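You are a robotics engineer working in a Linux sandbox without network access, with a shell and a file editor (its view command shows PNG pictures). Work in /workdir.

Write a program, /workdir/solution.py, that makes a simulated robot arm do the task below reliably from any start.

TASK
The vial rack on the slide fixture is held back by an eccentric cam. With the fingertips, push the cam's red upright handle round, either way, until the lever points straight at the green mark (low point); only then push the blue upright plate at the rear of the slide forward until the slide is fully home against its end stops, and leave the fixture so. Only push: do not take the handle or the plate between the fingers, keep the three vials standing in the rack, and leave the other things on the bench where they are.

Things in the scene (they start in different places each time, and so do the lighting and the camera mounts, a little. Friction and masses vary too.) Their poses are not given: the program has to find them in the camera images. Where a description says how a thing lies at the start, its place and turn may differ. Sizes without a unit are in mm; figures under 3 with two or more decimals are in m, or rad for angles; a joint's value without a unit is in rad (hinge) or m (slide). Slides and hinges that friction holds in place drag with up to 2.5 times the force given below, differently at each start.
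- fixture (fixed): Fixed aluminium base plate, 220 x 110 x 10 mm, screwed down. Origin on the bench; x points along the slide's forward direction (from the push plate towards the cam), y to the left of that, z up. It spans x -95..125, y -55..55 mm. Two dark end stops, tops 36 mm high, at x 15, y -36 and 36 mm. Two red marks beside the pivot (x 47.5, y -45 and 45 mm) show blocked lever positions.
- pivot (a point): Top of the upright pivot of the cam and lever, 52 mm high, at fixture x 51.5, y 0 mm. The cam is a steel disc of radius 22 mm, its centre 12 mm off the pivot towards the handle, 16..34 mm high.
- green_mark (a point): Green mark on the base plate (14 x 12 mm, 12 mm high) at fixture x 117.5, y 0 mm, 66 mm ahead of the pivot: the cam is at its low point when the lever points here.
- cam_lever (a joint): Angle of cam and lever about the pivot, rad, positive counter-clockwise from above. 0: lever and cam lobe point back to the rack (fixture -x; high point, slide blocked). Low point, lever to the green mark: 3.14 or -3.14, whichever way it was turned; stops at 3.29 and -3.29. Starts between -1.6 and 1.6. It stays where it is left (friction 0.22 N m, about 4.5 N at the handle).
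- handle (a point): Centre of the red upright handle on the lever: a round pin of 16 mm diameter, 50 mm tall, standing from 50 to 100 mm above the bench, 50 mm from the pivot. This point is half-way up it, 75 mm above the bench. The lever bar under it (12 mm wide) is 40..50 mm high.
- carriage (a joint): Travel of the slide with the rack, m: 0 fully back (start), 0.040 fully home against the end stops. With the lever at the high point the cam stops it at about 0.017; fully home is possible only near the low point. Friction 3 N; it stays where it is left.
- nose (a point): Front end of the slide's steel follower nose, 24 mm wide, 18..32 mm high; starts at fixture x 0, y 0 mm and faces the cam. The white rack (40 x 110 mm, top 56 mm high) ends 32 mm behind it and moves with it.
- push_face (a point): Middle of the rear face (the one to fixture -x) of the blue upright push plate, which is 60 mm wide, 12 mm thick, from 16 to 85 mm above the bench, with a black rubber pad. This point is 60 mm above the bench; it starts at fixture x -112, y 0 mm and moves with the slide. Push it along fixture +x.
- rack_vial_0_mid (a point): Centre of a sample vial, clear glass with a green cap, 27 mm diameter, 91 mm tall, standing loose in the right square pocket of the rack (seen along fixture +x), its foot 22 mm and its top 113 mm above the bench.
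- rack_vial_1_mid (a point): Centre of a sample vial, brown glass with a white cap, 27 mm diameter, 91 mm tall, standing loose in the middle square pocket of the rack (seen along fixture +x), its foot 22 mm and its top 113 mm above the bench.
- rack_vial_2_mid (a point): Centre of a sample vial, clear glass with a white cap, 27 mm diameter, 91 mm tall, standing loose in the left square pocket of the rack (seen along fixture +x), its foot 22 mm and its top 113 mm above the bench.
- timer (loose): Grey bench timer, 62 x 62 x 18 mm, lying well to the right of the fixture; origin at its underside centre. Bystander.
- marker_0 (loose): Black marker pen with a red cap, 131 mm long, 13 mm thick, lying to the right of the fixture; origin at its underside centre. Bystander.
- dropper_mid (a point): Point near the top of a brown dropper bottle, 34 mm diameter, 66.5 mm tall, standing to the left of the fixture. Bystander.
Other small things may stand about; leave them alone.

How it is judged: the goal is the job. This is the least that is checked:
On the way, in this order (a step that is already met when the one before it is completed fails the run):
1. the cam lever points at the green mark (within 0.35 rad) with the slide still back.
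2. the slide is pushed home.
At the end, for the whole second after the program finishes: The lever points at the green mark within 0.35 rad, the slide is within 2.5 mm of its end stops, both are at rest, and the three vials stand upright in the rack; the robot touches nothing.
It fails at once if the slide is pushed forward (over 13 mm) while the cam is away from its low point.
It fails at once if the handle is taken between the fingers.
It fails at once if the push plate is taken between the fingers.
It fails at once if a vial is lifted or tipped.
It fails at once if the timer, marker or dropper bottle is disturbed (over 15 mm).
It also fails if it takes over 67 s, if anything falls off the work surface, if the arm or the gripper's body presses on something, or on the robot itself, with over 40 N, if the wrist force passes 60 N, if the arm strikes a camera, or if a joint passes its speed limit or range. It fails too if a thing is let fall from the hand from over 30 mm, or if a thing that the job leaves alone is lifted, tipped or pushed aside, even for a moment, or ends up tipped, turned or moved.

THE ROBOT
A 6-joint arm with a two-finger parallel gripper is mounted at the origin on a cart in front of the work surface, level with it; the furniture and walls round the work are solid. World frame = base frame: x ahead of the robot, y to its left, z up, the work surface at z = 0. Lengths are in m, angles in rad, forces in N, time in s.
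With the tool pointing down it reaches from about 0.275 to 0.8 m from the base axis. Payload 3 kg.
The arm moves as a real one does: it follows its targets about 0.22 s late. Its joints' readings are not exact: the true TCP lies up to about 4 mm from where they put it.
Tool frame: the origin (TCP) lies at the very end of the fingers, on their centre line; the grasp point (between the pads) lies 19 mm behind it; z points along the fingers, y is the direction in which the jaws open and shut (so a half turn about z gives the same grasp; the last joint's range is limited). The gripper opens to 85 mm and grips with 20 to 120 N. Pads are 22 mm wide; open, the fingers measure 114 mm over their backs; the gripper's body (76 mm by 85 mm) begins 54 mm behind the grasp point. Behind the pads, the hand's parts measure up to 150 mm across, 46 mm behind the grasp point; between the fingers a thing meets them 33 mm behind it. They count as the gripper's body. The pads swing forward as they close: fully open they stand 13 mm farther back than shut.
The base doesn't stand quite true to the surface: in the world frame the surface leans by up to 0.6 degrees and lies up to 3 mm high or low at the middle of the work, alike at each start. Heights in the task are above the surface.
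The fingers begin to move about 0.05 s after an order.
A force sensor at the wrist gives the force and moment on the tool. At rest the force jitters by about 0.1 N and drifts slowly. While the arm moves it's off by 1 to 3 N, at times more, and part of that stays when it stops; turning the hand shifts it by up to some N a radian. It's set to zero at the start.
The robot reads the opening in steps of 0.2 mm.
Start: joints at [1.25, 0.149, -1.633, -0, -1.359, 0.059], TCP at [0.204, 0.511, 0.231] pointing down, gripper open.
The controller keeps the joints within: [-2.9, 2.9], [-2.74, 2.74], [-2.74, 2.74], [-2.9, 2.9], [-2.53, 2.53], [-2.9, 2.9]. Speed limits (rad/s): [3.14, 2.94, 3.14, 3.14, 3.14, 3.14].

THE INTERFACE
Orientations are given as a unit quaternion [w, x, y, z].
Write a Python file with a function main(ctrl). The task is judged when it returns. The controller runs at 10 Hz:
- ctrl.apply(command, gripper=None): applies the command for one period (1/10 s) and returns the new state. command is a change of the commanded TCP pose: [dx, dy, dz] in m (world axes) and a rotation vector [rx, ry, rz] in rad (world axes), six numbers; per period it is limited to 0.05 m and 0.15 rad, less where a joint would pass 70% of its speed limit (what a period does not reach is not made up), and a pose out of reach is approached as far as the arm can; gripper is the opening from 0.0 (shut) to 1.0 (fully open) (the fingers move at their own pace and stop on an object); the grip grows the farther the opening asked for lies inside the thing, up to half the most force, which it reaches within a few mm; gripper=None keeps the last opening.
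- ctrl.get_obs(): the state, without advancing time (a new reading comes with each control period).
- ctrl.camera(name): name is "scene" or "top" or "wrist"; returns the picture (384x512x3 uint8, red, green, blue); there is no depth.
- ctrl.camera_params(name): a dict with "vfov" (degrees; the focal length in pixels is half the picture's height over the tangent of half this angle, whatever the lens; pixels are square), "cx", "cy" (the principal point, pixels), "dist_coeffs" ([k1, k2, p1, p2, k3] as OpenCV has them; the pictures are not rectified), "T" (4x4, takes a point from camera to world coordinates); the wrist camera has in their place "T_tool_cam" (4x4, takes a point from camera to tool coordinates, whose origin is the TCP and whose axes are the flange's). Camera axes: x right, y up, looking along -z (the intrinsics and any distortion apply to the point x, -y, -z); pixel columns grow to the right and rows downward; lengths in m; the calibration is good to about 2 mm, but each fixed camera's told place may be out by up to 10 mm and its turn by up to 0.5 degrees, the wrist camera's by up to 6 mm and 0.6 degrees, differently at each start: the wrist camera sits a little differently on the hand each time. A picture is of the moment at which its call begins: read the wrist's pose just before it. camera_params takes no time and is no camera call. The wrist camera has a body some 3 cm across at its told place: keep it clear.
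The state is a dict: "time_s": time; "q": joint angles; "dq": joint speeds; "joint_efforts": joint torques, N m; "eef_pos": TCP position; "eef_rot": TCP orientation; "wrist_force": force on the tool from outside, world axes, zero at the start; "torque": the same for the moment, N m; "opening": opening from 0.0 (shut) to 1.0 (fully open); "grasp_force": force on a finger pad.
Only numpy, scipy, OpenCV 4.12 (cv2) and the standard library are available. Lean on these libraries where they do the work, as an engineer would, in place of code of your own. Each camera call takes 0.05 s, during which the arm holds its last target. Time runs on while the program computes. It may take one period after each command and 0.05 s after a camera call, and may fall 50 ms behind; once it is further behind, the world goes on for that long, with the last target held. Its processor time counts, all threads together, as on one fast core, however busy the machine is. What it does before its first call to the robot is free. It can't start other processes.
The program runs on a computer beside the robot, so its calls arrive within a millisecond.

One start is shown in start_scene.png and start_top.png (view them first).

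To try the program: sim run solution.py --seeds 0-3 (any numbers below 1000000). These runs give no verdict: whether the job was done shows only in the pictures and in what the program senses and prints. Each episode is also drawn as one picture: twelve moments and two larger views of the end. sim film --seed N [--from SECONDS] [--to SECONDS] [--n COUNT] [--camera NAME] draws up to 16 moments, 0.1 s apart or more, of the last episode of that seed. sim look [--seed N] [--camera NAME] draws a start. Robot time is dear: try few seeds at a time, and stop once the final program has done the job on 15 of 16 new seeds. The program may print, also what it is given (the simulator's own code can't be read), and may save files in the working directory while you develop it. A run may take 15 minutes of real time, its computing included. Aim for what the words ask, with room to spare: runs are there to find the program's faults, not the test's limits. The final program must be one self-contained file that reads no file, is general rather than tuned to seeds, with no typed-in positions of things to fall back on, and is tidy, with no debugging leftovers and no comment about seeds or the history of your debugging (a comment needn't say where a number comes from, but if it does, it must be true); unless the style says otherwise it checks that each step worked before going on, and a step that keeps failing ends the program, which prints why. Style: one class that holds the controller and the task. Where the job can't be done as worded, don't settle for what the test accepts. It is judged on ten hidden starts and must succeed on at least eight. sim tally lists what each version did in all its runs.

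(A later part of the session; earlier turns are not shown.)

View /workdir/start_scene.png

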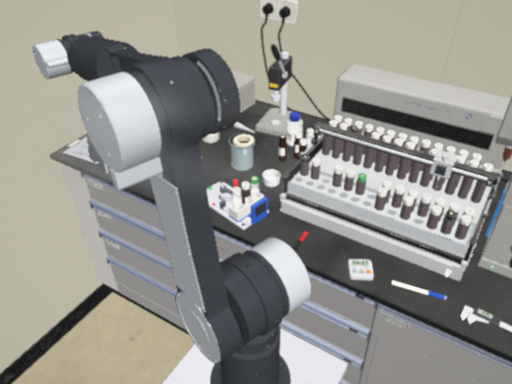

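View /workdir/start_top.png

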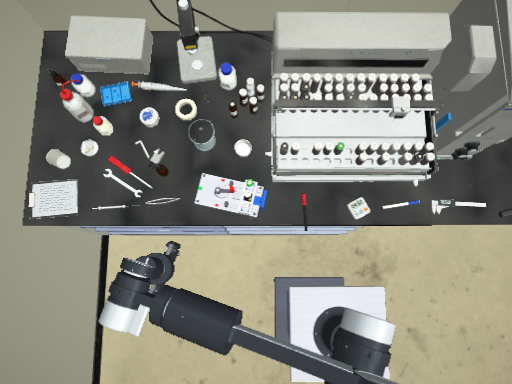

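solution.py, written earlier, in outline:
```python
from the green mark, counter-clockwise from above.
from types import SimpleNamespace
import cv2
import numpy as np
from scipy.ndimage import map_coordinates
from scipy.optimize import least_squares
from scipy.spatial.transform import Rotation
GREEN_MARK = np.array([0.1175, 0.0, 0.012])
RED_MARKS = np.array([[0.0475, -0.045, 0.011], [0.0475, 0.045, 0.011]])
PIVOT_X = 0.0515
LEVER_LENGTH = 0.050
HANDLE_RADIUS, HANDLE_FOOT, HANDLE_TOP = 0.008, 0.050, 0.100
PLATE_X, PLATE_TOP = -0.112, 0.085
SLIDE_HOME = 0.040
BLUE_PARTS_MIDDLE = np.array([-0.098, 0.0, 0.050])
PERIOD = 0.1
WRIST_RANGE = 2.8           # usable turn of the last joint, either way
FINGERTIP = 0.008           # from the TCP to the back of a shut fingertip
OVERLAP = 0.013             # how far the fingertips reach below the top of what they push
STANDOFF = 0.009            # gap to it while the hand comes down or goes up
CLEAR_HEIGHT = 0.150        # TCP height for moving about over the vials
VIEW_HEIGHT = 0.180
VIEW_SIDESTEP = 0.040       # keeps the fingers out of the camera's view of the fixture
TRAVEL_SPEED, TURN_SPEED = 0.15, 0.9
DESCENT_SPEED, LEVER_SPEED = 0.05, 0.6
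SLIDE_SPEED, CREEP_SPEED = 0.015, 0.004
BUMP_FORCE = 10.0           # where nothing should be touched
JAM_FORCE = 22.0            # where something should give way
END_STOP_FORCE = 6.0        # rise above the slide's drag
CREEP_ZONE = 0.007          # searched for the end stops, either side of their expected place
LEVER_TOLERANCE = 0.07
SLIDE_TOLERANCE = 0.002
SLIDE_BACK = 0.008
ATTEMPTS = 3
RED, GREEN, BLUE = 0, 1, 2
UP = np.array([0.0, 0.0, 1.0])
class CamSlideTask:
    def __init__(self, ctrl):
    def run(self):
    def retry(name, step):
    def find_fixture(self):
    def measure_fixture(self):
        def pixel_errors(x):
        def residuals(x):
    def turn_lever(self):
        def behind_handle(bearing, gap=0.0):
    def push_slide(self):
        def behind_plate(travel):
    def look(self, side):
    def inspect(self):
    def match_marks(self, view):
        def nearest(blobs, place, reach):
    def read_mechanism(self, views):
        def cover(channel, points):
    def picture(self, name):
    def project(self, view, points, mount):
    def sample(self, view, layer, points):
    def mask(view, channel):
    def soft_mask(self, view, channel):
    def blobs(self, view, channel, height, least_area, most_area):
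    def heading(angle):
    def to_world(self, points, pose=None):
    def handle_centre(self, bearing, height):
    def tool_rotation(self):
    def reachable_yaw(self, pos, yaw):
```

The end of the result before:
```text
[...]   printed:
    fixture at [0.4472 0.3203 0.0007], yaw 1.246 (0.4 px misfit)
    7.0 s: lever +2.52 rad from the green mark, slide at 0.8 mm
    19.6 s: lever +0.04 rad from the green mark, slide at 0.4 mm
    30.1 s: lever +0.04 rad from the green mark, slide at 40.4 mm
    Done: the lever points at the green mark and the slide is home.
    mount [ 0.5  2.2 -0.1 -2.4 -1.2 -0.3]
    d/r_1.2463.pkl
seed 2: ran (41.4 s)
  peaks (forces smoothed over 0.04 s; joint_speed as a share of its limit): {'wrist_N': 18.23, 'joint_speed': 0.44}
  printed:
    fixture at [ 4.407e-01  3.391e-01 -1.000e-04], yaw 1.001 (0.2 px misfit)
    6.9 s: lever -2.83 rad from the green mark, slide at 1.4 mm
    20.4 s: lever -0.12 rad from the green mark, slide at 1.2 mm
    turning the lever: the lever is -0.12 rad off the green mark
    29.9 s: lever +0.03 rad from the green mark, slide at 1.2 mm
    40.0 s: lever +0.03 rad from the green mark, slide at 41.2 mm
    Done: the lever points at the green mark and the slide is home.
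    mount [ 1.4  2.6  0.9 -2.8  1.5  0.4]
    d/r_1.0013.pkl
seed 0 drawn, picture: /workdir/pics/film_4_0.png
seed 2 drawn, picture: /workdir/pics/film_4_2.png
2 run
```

```bash
cd /workdir; cat > plot.py <<'E'
import sys,pickle,numpy as np,cv2
from solution import *
def draw(n):
    L,V,fx,mt=pickle.load(open(n,'rb'))
    W=1536;im=np.full((300,W,3),255,np.uint8)
    X=lambda t:(t/45*W).astype(int)
    for f in range(-5,26,5):
        cv2.line(im,(0,250-f*9),(W,250-f*9),(220,220,220));cv2.putText(im,str(f),(0,250-f*9),0,.4,(0,0,0))
    for s in range(0,45,5): cv2.putText(im,str(s),(int(s/45*W),295),0,.4,(0,0,0))
    yaw=L[:,4];F=L[:,8:11]
    ft=np.abs(-F[:,0]*np.sin(yaw)+F[:,1]*np.cos(yaw));fr=F[:,0]*np.cos(yaw)+F[:,1]*np.sin(yaw)
    for y,c in((ft,(0,0,255)),(fr,(0,160,0)),(F[:,2],(255,0,0)),(L[:,7]*100,(0,0,0)),(np.linalg.norm(L[:,1:4]-L[:,5:8],axis=1)*1000,(200,150,200))):
        cv2.polylines(im,[np.c_[X(L[:,0]),(250-9*np.clip(y,-6,28)).astype(int)]],False,c,1,cv2.LINE_AA)
    w=[v['image'][...,::-1] for n,v in V if n=='wrist']
    return np.vstack([im,np.hstack([w[1],w[2],w[-1]])])
cv2.imwrite('m.png',np.vstack([draw(n) for n in sys.argv[1:]]))
E
python3 plot.py d/r_1.2463.pkl d/r_1.0013.pkl; sim film --seed 2 --from 10 --to 19 --n 12 --camera wrist
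```

View /workdir/m.png

View /workdir/pics/film_4_2.png

```text
picture: /workdir/pics/part_1_2.png
```

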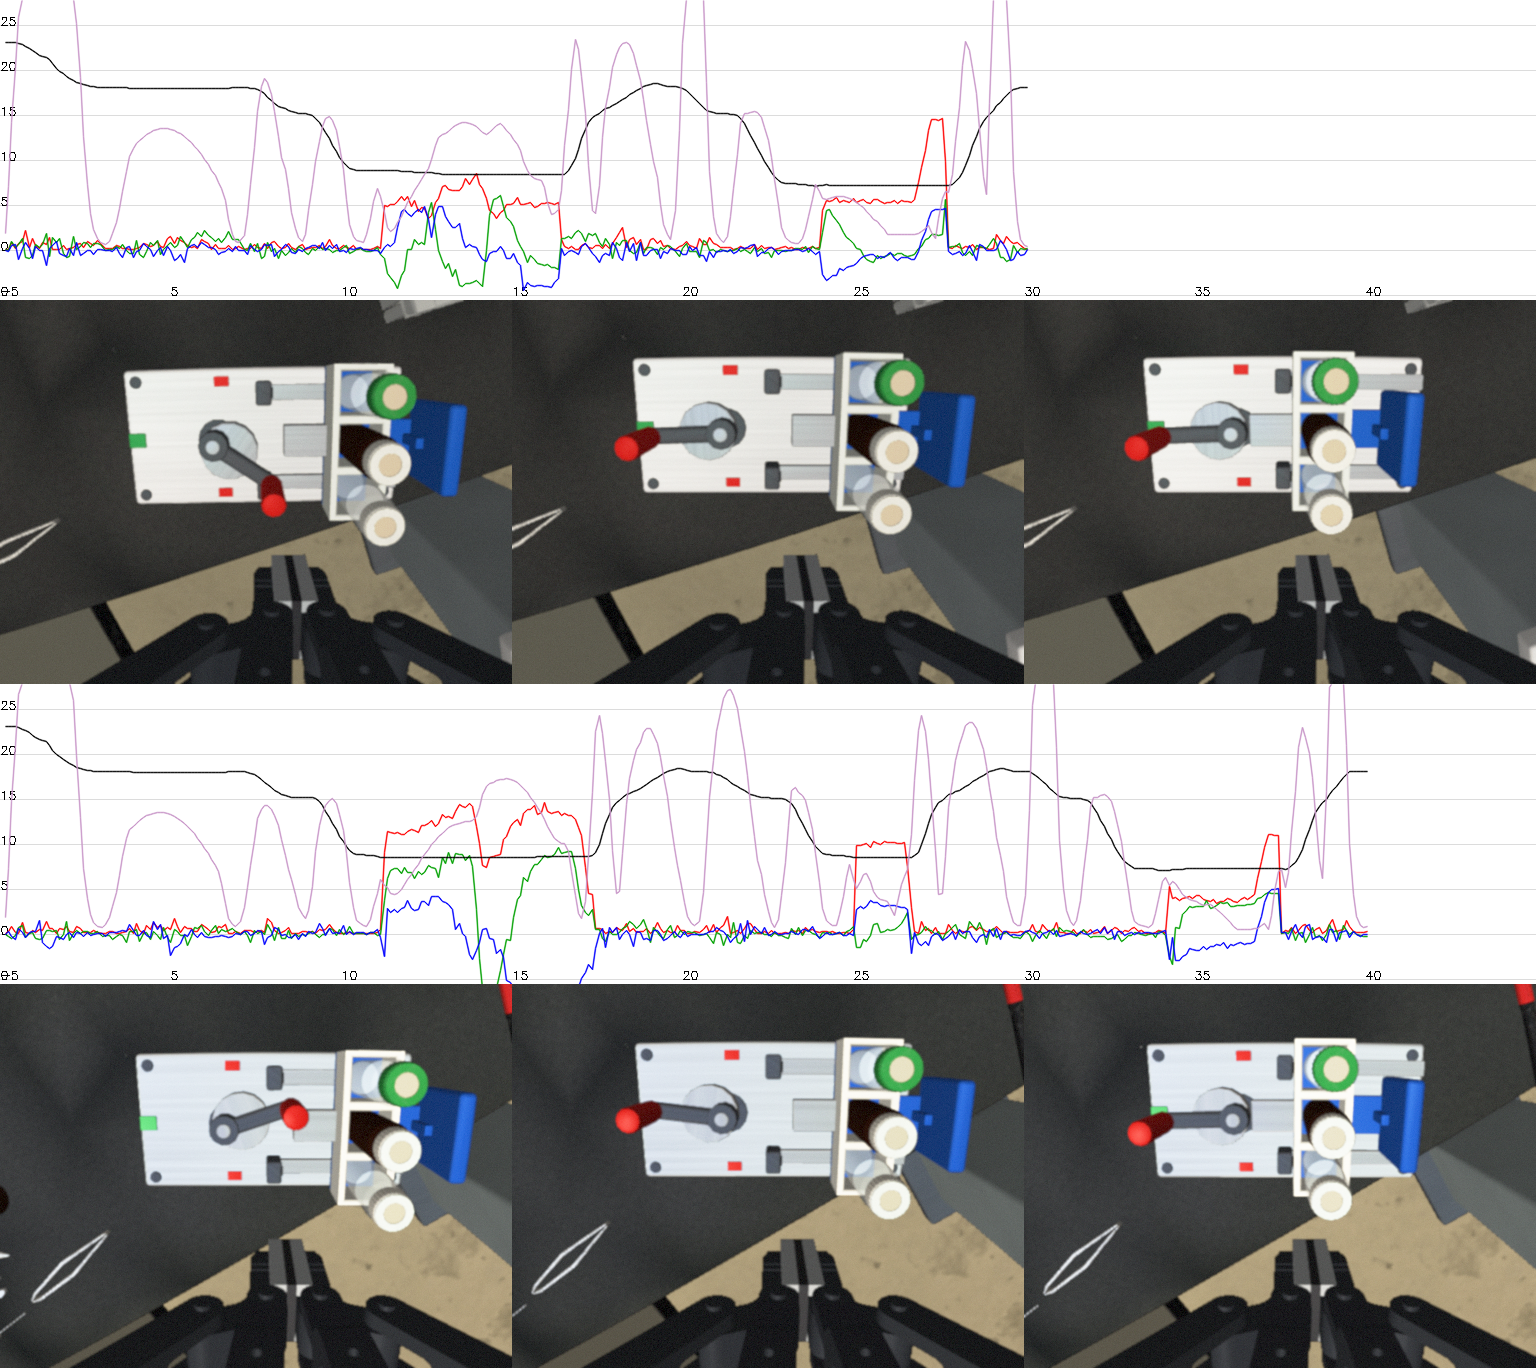

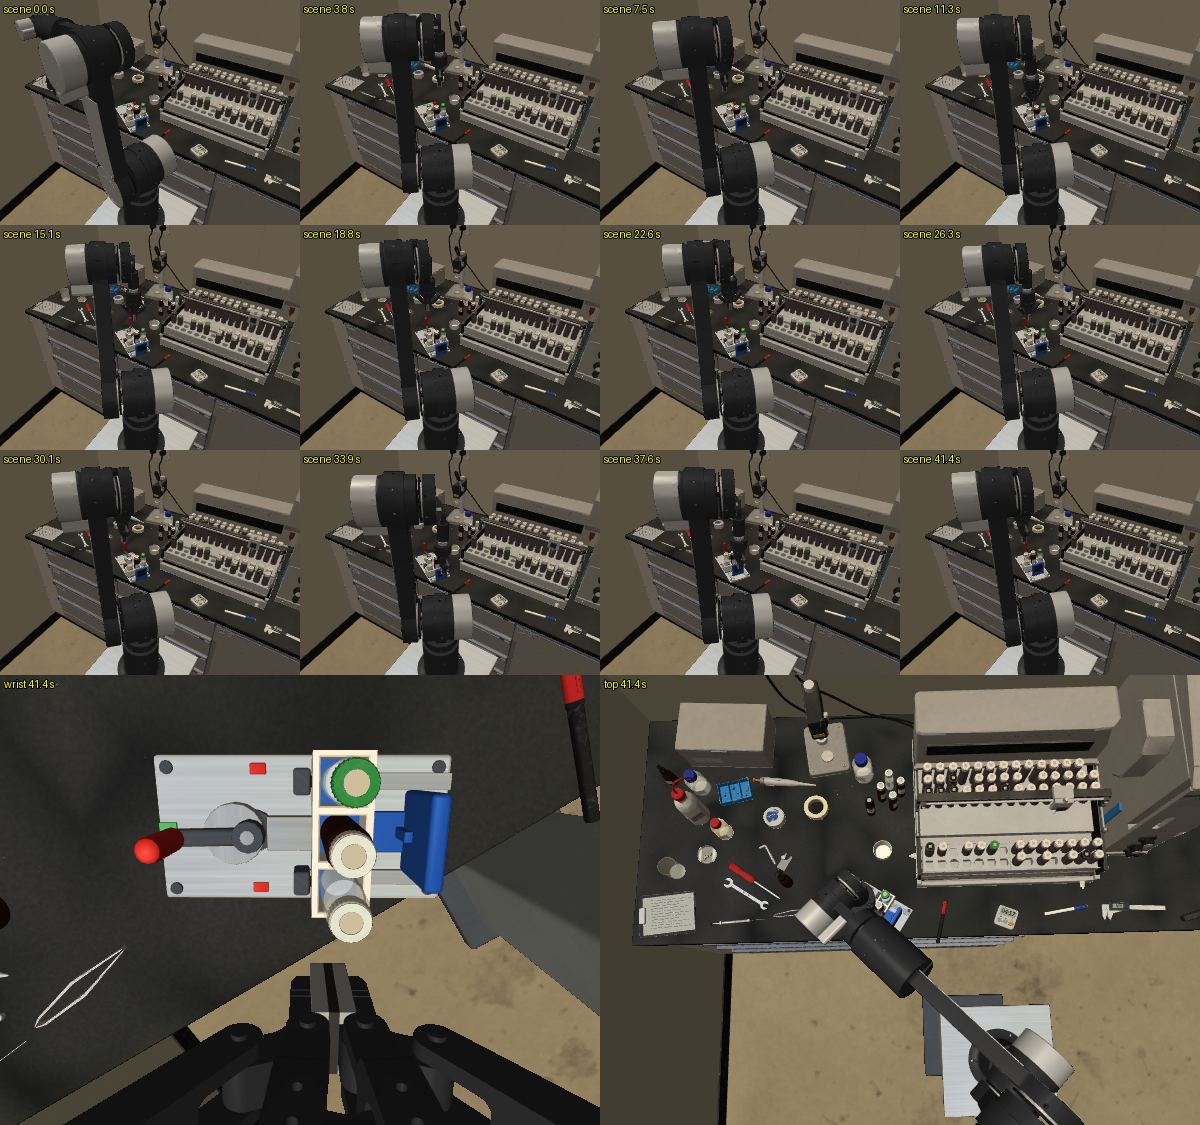

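View /workdir/pics/part_1_2.png

```bash
cd /workdir; python3 -c "
import pickle,numpy as np
np.set_printoptions(precision=2,suppress=True,linewidth=150)
from solution import *
for n,a,b in(('d/r_1.0013.pkl',10.3,17.6),('d/r_1.0013.pkl',24.2,26.7),('d/r_1.0013.pkl',33.5,38),('d/r_1.2463.pkl',23.4,27.9)):
  L,V,fx,mt=pickle.load(open(n,'rb'));print()
  Rm=Rotation.from_euler('z',fx[3]).as_matrix()
  for r in L[(L[:,0]>a)&(L[:,0]<b)][::2]:
    c=(r[1:4]-fx[:3])@Rm*1000;m=(r[5:8]-fx[:3])@Rm*1000
    pol=lambda p:np.array([np.hypot(p[0]-51.5,p[1]),np.arctan2(p[1],p[0]-51.5)])
    print('%.1f'%r[0],c,m,pol(c),pol(m),r[8:11]@Rm,r[11:], '%.2f'%(r[4]-fx[3]))
"
```

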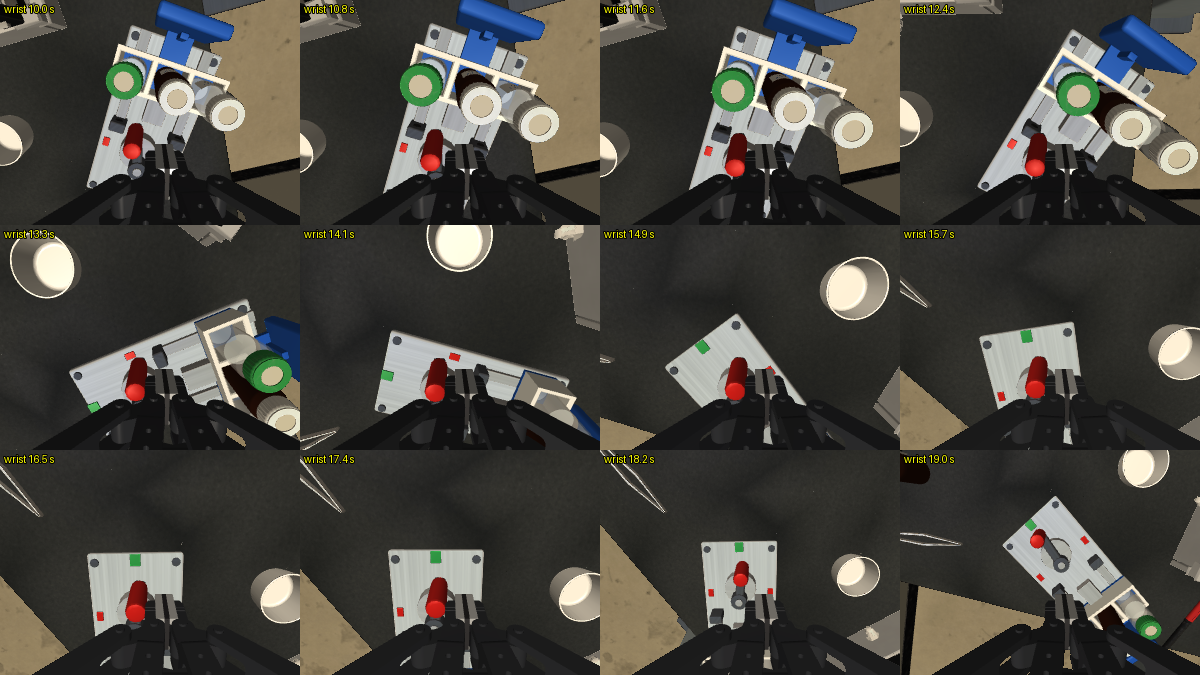

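```text

10.3 [-3.8   8.19 87.  ] [-3.68  8.01 89.89] [55.9   2.99] [55.76  3.  ] [-0.09 -0.04 -0.01] [2.55 0.  ] -2.83
10.6 [-3.8   8.19 87.  ] [-3.54  7.98 88.08] [55.9   2.99] [55.62  3.  ] [-0.    0.01  0.15] [2.55 0.  ] -2.83
10.8 [-3.64  7.72 87.  ] [-3.53  7.96 87.77] [55.68  3.  ] [55.6  3. ] [ 0.1   0.01 -0.06] [2.55 0.  ] -2.83
10.9 [-2.7   4.83 87.  ] [-3.86  7.7  87.04] [54.41  3.05] [55.89  3.  ] [-0.11 -0.08  0.18] [2.55 0.  ] -2.83
11.2 [-1.55  1.34 87.  ] [-5.48  5.42 84.78] [53.07  3.12] [57.24  3.05] [-0.11  0.51 -0.35] [2.55 0.  ] -2.83
11.3 [-1.   -0.36 87.  ] [-4.34  2.82 84.67] [52.5  -3.13] [55.91  3.09] [-9.47  8.93  2.86] [ 2.54 -0.  ] -2.83
11.6 [-0.99 -1.11 87.  ] [-3.91  1.17 84.75] [52.5  -3.12] [55.42  3.12] [-10.48   8.19   2.72] [ 2.54 -0.  ] -2.81
11.8 [-0.9  -3.28 87.  ] [-3.84 -0.03 84.74] [52.5  -3.08] [55.34 -3.14] [-10.31   7.86   2.78] [ 2.52 -0.  ] -2.77
11.9 [-0.57 -6.71 87.  ] [-3.81 -2.17 84.72] [52.5  -3.01] [55.35 -3.1 ] [-11.01   7.44   3.68] [ 2.47 -0.  ] -2.70
12.2 [  0.22 -11.26  87.  ] [-3.57 -5.57 84.72] [52.5  -2.93] [55.35 -3.04] [-11.11   6.9    2.67] [ 2.4 -0. ] -2.62
12.3 [  1.73 -16.69  87.  ] [ -2.89 -10.12  84.74] [52.5  -2.82] [55.33 -2.96] [-12.45   5.87   3.58] [ 2.31 -0.  ] -2.51
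12.6 [  4.19 -22.75  87.  ] [ -1.53 -15.64  84.74] [52.5  -2.69] [55.29 -2.85] [-14.     3.72   3.15] [ 2.2 -0. ] -2.38
12.8 [  7.81 -29.1   87.  ] [  0.76 -21.83  84.76] [52.5  -2.55] [55.23 -2.74] [-13.86   1.73   4.17] [ 2.07 -0.  ] -2.24
12.9 [ 12.71 -35.37  87.  ] [  4.24 -28.41  84.77] [52.5 -2.4] [55.14 -2.6 ] [-15.75  -0.81   3.62] [ 1.92 -0.  ] -2.09
13.2 [ 18.9  -41.15  87.  ] [  9.04 -35.05  84.8 ] [52.5  -2.24] [55.06 -2.45] [-15.41  -3.92   3.26] [ 1.76 -0.  ] -1.93
13.3 [ 26.27 -46.04  87.  ] [ 15.26 -41.31  84.85] [52.5  -2.07] [54.95 -2.29] [-15.08  -6.17   0.54] [ 1.59 -0.  ] -1.76
13.6 [ 34.61 -49.71  87.  ] [ 22.75 -46.76  84.86] [52.5 -1.9] [54.89 -2.12] [-14.31  -8.56   0.04] [ 1.42 -0.  ] -1.59
13.8 [ 43.58 -51.9   87.  ] [ 31.23 -51.15  84.9 ] [52.5  -1.72] [55.02 -1.95] [-12.93 -10.87  -2.26] [ 1.25 -0.  ] -1.41
13.9 [ 52.8  -52.48  87.  ] [ 40.02 -54.32  84.87] [52.5  -1.55] [55.52 -1.78] [-10.39  -6.48  -1.81] [ 1.07 -0.  ] -1.24
14.2 [ 61.85 -51.47  87.  ] [ 47.42 -56.76  84.64] [52.5  -1.37] [56.9  -1.64] [-10.8    3.7    0.46] [ 0.9 -0. ] -1.06
14.3 [ 70.35 -49.    87.  ] [ 55.93 -57.03  84.64] [52.5 -1.2] [57.2  -1.49] [-11.75   1.09  -0.48] [ 0.74 -0.  ] -0.89
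14.6 [ 77.98 -45.33  87.  ] [ 64.65 -55.75  84.69] [52.5  -1.04] [57.28 -1.34] [-10.44  -2.41  -2.21] [ 0.57 -0.  ] -0.73
14.8 [ 84.52 -40.81  87.  ] [ 72.82 -53.23  84.77] [52.5  -0.89] [57.34 -1.19] [-7.66 -7.57 -2.56] [ 0.42 -0.  ] -0.58
14.9 [ 89.87 -35.83  87.  ] [ 80.11 -49.79  84.88] [52.5  -0.75] [57.43 -1.05] [ -5.74 -10.52  -5.39] [ 0.28 -0.  ] -0.44
15.2 [ 94.03 -30.78  87.  ] [ 86.46 -45.63  85.03] [52.5  -0.63] [57.48 -0.92] [ -0.33 -13.23  -7.52] [ 0.15 -0.  ] -0.32
15.3 [ 97.09 -26.04  87.  ] [ 91.64 -41.15  85.12] [52.5  -0.52] [57.48 -0.8 ] [  3.34 -14.43  -9.33] [ 0.04 -0.  ] -0.21
15.6 [ 99.19 -21.94  87.  ] [ 95.66 -36.64  85.4 ] [52.5  -0.43] [57.38 -0.69] [  5.26 -14.56  -9.7 ] [-0.06 -0.  ] -0.12
15.8 [100.53 -18.75  87.  ] [ 98.43 -32.56  85.66] [52.5  -0.37] [57.12 -0.61] [  6.95 -13.65  -8.3 ] [-0.15 -0.  ] -0.06
15.9 [101.27 -16.71  87.  ] [100.29 -29.31  85.89] [52.5  -0.32] [56.92 -0.54] [  8.53 -14.69  -8.53] [-0.21 -0.  ] -0.01
16.1 [101.5 -16.   87. ] [101.34 -27.14  86.07] [52.5  -0.31] [56.75 -0.5 ] [  8.6  -13.37  -8.9 ] [-0.25 -0.  ] 0.00
16.4 [101.5 -16.   87. ] [101.75 -26.22  86.14] [52.5  -0.31] [56.68 -0.48] [  9.58 -13.65  -8.45] [-0.26 -0.  ] 0.00
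16.6 [101.5 -16.   87. ] [101.83 -26.05  86.15] [52.5  -0.31] [56.67 -0.48] [  9.1  -13.4   -8.05] [-0.26 -0.  ] 0.00
16.8 [101.5  -19.17  87.  ] [101.84 -26.    86.15] [53.55 -0.37] [56.66 -0.48] [  9.21 -13.14  -7.94] [-0.27 -0.  ] 0.00
16.9 [101.5  -24.06  87.  ] [102.11 -26.08  86.05] [55.49 -0.45] [56.94 -0.48] [  4.95 -11.84  -5.89] [-0.27 -0.  ] 0.00
17.1 [101.5  -25.    89.16] [102.31 -26.37  85.93] [55.9  -0.46] [57.25 -0.48] [ 2.41 -7.44 -4.26] [-0.28 -0.  ] 0.00
17.4 [101.5  -25.   103.33] [101.19 -26.37  87.67] [55.9  -0.46] [56.25 -0.49] [ 2.74 -4.44 -3.9 ] [-0.28 -0.  ] 0.00
17.6 [101.5  -25.   123.73] [ 99.76 -25.89  99.54] [55.9  -0.46] [54.77 -0.49] [ 0.48 -0.61  0.05] [-0.28  0.  ] 0.00

24.3 [ 98.3  -30.58  87.  ] [ 98.66 -30.34  88.02] [55.9  -0.58] [56.08 -0.57] [ 0.12 -0.15 -0.07] [-0.17  0.  ] -0.12
24.5 [ 98.37 -29.92  87.  ] [ 98.67 -30.36  87.73] [55.61 -0.57] [56.09 -0.57] [ 0.02 -0.04  0.07] [-0.17  0.  ] -0.12
24.7 [ 98.81 -26.11  87.  ] [ 98.32 -30.26  87.28] [54.04 -0.5 ] [55.74 -0.57] [-0.17 -0.1  -0.22] [-0.17  0.  ] -0.12
24.9 [ 99.25 -22.3   87.  ] [ 97.31 -29.66  86.05] [52.7  -0.44] [54.57 -0.57] [ 0.37 -0.05  0.07] [-0.17  0.  ] -0.12
25.1 [ 99.59 -21.06  87.  ] [ 97.98 -25.42  85.13] [52.5  -0.41] [52.98 -0.5 ] [-2.54 -9.57  2.77] [-0.16 -0.  ] -0.10
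25.3 [100.81 -18.01  87.  ] [ 98.52 -23.88  85.09] [52.5  -0.35] [52.73 -0.47] [-0.98 -9.86  2.87] [-0.18 -0.  ] -0.04
25.5 [101.5 -16.   87. ] [ 99.7  -21.25  85.1 ] [52.5  -0.31] [52.67 -0.42] [-0.16 -9.62  3.71] [-0.22 -0.  ] 0.00
25.7 [101.5 -16.   87. ] [100.37 -19.34  85.1 ] [52.5  -0.31] [52.56 -0.38] [  1.13 -10.07   3.47] [-0.25 -0.  ] 0.00
25.9 [101.5 -16.   87. ] [100.62 -19.03  85.12] [52.5  -0.31] [52.68 -0.37] [  0.22 -10.22   3.06] [-0.26 -0.  ] 0.00
26.1 [101.5  -16.94  87.  ] [100.63 -18.96  85.09] [52.79 -0.33] [52.66 -0.37] [  0.43 -10.19   3.18] [-0.26 -0.  ] 0.00
26.3 [101.5  -21.83  87.  ] [100.65 -18.96  85.11] [54.56 -0.41] [52.68 -0.37] [  0.73 -10.11   3.11] [-0.27 -0.  ] 0.00
26.5 [101.5 -25.   87. ] [100.68 -18.96  85.11] [55.9  -0.46] [52.71 -0.37] [  1.67 -10.13   2.94] [-0.27 -0.  ] 0.00

33.5 [-127.65   -0.     72.  ] [-127.52   -0.18   72.75] [179.15  -3.14] [179.02  -3.14] [0.08 0.2  0.15] [1.2 0. ] -1.57
33.8 [-126.5    0.    72. ] [-127.52    0.25   72.33] [178.     3.14] [179.02   3.14] [ 0.   -0.1   0.01] [1.2 0. ] -1.57
34.0 [-124.36   -0.     72.  ] [-128.08    0.45   71.12] [175.86  -3.14] [179.58   3.14] [-0.34 -0.27  0.01] [1.2 0. ] -1.57
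34.1 [-121.43    0.     72.  ] [-127.39    0.19   70.22] [172.93   3.14] [178.89   3.14] [0.04 0.22 0.36] [1.2 0. ] -1.57
34.4 [-117.86    0.     72.  ] [-123.49   -1.26   71.28] [169.36   3.14] [174.99  -3.13] [-3.9   3.39 -0.38] [ 1.21 -0.  ] -1.57
34.5 [-113.86   -0.     72.  ] [-118.74   -1.02   71.89] [165.36  -3.14] [170.25  -3.14] [-3.67 -0.66 -2.91] [ 1.21 -0.  ] -1.57
34.8 [-109.58    0.     72.  ] [-113.6    -0.43   72.46] [161.08   3.14] [165.1   -3.14] [-4.09 -2.57 -2.29] [ 1.21 -0.  ] -1.57
35.0 [-105.22    0.     72.  ] [-108.89   -0.17   72.58] [156.72   3.14] [160.39  -3.14] [-3.97 -2.95 -1.7 ] [ 1.22 -0.  ] -1.57
35.1 [-100.94   -0.     72.  ] [-104.31   -0.13   72.58] [152.44  -3.14] [155.81  -3.14] [-4.27 -3.01 -1.88] [ 1.22 -0.  ] -1.57
35.4 [-96.94  -0.    72.  ] [-100.11   -0.08   72.59] [148.44  -3.14] [151.61  -3.14] [-3.72 -3.74 -1.75] [ 1.22 -0.  ] -1.57
35.5 [-93.38  -0.    72.  ] [-96.35  -0.02  72.58] [144.88  -3.14] [147.85  -3.14] [-3.83 -2.93 -1.35] [ 1.23 -0.  ] -1.57
35.8 [-90.44   0.    72.  ] [-92.79   0.    72.57] [141.94   3.14] [144.29   3.14] [-3.64 -3.49 -1.26] [ 1.23 -0.  ] -1.57
36.0 [-88.3  -0.   72. ] [-89.88  -0.02  72.55] [139.8   -3.14] [141.38  -3.14] [-3.96 -3.45 -1.58] [ 1.23 -0.  ] -1.57
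36.1 [-87.15  -0.    72.  ] [-87.79   0.01  72.55] [138.65  -3.14] [139.29   3.14] [-3.6  -3.05 -1.23] [ 1.23 -0.  ] -1.57
36.4 [-86.6  -0.   72. ] [-86.59   0.01  72.54] [138.1   -3.14] [138.09   3.14] [-3.81 -3.19 -0.98] [ 1.23 -0.  ] -1.57
36.5 [-85.8  -0.   72. ] [-85.83   0.02  72.55] [137.3   -3.14] [137.33   3.14] [-3.78 -3.28 -1.02] [ 1.23 -0.  ] -1.57
36.8 [-85.  -0.  72.] [-85.07   0.03  72.55] [136.5   -3.14] [136.57   3.14] [-4.42 -3.4  -0.85] [ 1.23 -0.  ] -1.57
37.0 [-84.2  -0.   72. ] [-84.97   0.07  72.48] [135.7   -3.14] [136.47   3.14] [-8.02 -4.02  1.99] [ 1.23 -0.  ] -1.57
37.1 [-84.74  -0.    72.  ] [-84.91   0.07  72.45] [136.24  -3.14] [136.41   3.14] [-11.03  -4.57   4.61] [ 1.23 -0.  ] -1.57
37.4 [-89.63  -0.    72.  ] [-84.91   0.08  72.43] [141.13  -3.14] [136.41   3.14] [-10.97  -4.44   4.95] [ 1.23 -0.  ] -1.57
37.5 [-92.8  -0.   72. ] [-85.66   0.49  72.37] [144.3   -3.14] [137.16   3.14] [ 0.03 -0.05  0.11] [ 1.23 -0.  ] -1.57
37.8 [-92.8  -0.   78.8] [-89.92   1.99  72.96] [144.3   -3.14] [141.44   3.13] [ 0.27 -0.06 -0.61] [1.23 0.  ] -1.57
38.0 [-92.8   -0.    95.44] [-90.72   2.2   79.88] [144.3   -3.14] [142.24   3.13] [0.1  0.69 1.01] [1.23 0.  ] -1.57

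23.5 [-127.27    0.     72.  ] [-128.46   -0.09   72.4 ] [178.77   3.14] [179.96  -3.14] [ 0.3  -0.08 -0.16] [0.85 0.  ] -1.57
23.7 [-125.09   -0.     72.  ] [-128.8     0.2    71.44] [176.59  -3.14] [180.3    3.14] [-0.12  0.28  0.18] [0.85 0.  ] -1.57
23.9 [-122.1    0.    72. ] [-129.05    0.42   70.03] [173.6    3.14] [180.55   3.14] [ 0.14 -0.13 -0.49] [0.86 0.  ] -1.57
24.1 [-118.47   -0.     72.  ] [-124.09   -0.63   71.51] [169.97  -3.14] [175.59  -3.14] [-4.34 -2.   -2.76] [ 0.86 -0.  ] -1.57
24.3 [-114.38   -0.     72.  ] [-120.1    -0.56   71.51] [165.88  -3.14] [171.6   -3.14] [-5.41 -4.56 -3.18] [ 0.87 -0.  ] -1.57
24.5 [-110.02    0.     72.  ] [-115.92   -0.62   71.49] [161.52   3.14] [167.42  -3.14] [-5.81 -3.27 -2.8 ] [ 0.87 -0.  ] -1.57
24.7 [-105.58   -0.     72.  ] [-111.45   -0.67   71.46] [157.08  -3.14] [162.95  -3.14] [-5.44 -1.98 -2.33] [ 0.88 -0.  ] -1.57
24.9 [-101.22    0.     72.  ] [-106.84   -0.75   71.44] [152.72   3.14] [158.34  -3.14] [-5.27 -1.14 -1.86] [ 0.88 -0.  ] -1.57
25.1 [-97.13   0.    72.  ] [-102.32   -0.78   71.39] [148.63   3.14] [153.82  -3.14] [-5.3  -0.22 -1.52] [ 0.89 -0.  ] -1.57
25.3 [-93.5  -0.   72. ] [-98.06  -0.85  71.35] [145.    -3.14] [149.56  -3.14] [-5.59  0.59 -0.7 ] [ 0.9 -0. ] -1.57
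25.5 [-90.51   0.    72.  ] [-94.22  -0.88  71.31] [142.01   3.14] [145.72  -3.14] [-5.22  1.23 -0.48] [ 0.9 -0. ] -1.57
25.7 [-88.33  -0.    72.  ] [-91.26  -0.88  71.33] [139.83  -3.14] [142.77  -3.14] [-5.58  0.56 -0.93] [ 0.9 -0. ] -1.57
25.9 [-87.16  -0.    72.  ] [-89.09  -0.89  71.32] [138.66  -3.14] [140.59  -3.14] [-5.14  0.68 -0.87] [ 0.91 -0.  ] -1.57
26.1 [-86.6   0.   72. ] [-87.84  -0.88  71.3 ] [138.1    3.14] [139.34  -3.14] [-5.27  0.44 -0.3 ] [ 0.91 -0.  ] -1.57
26.3 [-85.8   0.   72. ] [-87.09  -0.9   71.32] [137.3    3.14] [138.59  -3.14] [-5.19  0.44 -1.15] [ 0.91 -0.  ] -1.57
26.5 [-85.   0.  72.] [-86.31  -0.89  71.29] [136.5    3.14] [137.81  -3.14] [-5.35  0.61 -0.79] [ 0.91 -0.  ] -1.57
26.7 [-84.2   0.   72. ] [-85.49  -0.9   71.33] [135.7    3.14] [137.    -3.14] [-5.24  0.65 -1.1 ] [ 0.91 -0.  ] -1.57
26.9 [-83.4   0.   72. ] [-84.82  -0.88  71.3 ] [134.9    3.14] [136.33  -3.14] [-7.5  -0.11 -0.16] [ 0.91 -0.  ] -1.57
27.1 [-82.6   0.   72. ] [-84.75  -0.83  71.26] [134.1    3.14] [136.25  -3.14] [-11.05  -1.11   2.09] [ 0.91 -0.  ] -1.57
27.3 [-83.14   0.    72.  ] [-84.66  -0.79  71.22] [134.64   3.14] [136.17  -3.14] [-14.54  -1.7    4.27] [ 0.91 -0.  ] -1.57
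27.5 [-88.03   0.    72.  ] [-84.67  -0.79  71.23] [139.53   3.14] [136.18  -3.14] [-14.42  -1.66   4.45] [ 0.91 -0.  ] -1.57
27.7 [-91.2   0.   72. ] [-84.79  -0.69  71.18] [142.7    3.14] [136.29  -3.14] [-9.89 -5.57  4.56] [ 0.91 -0.  ] -1.57
```

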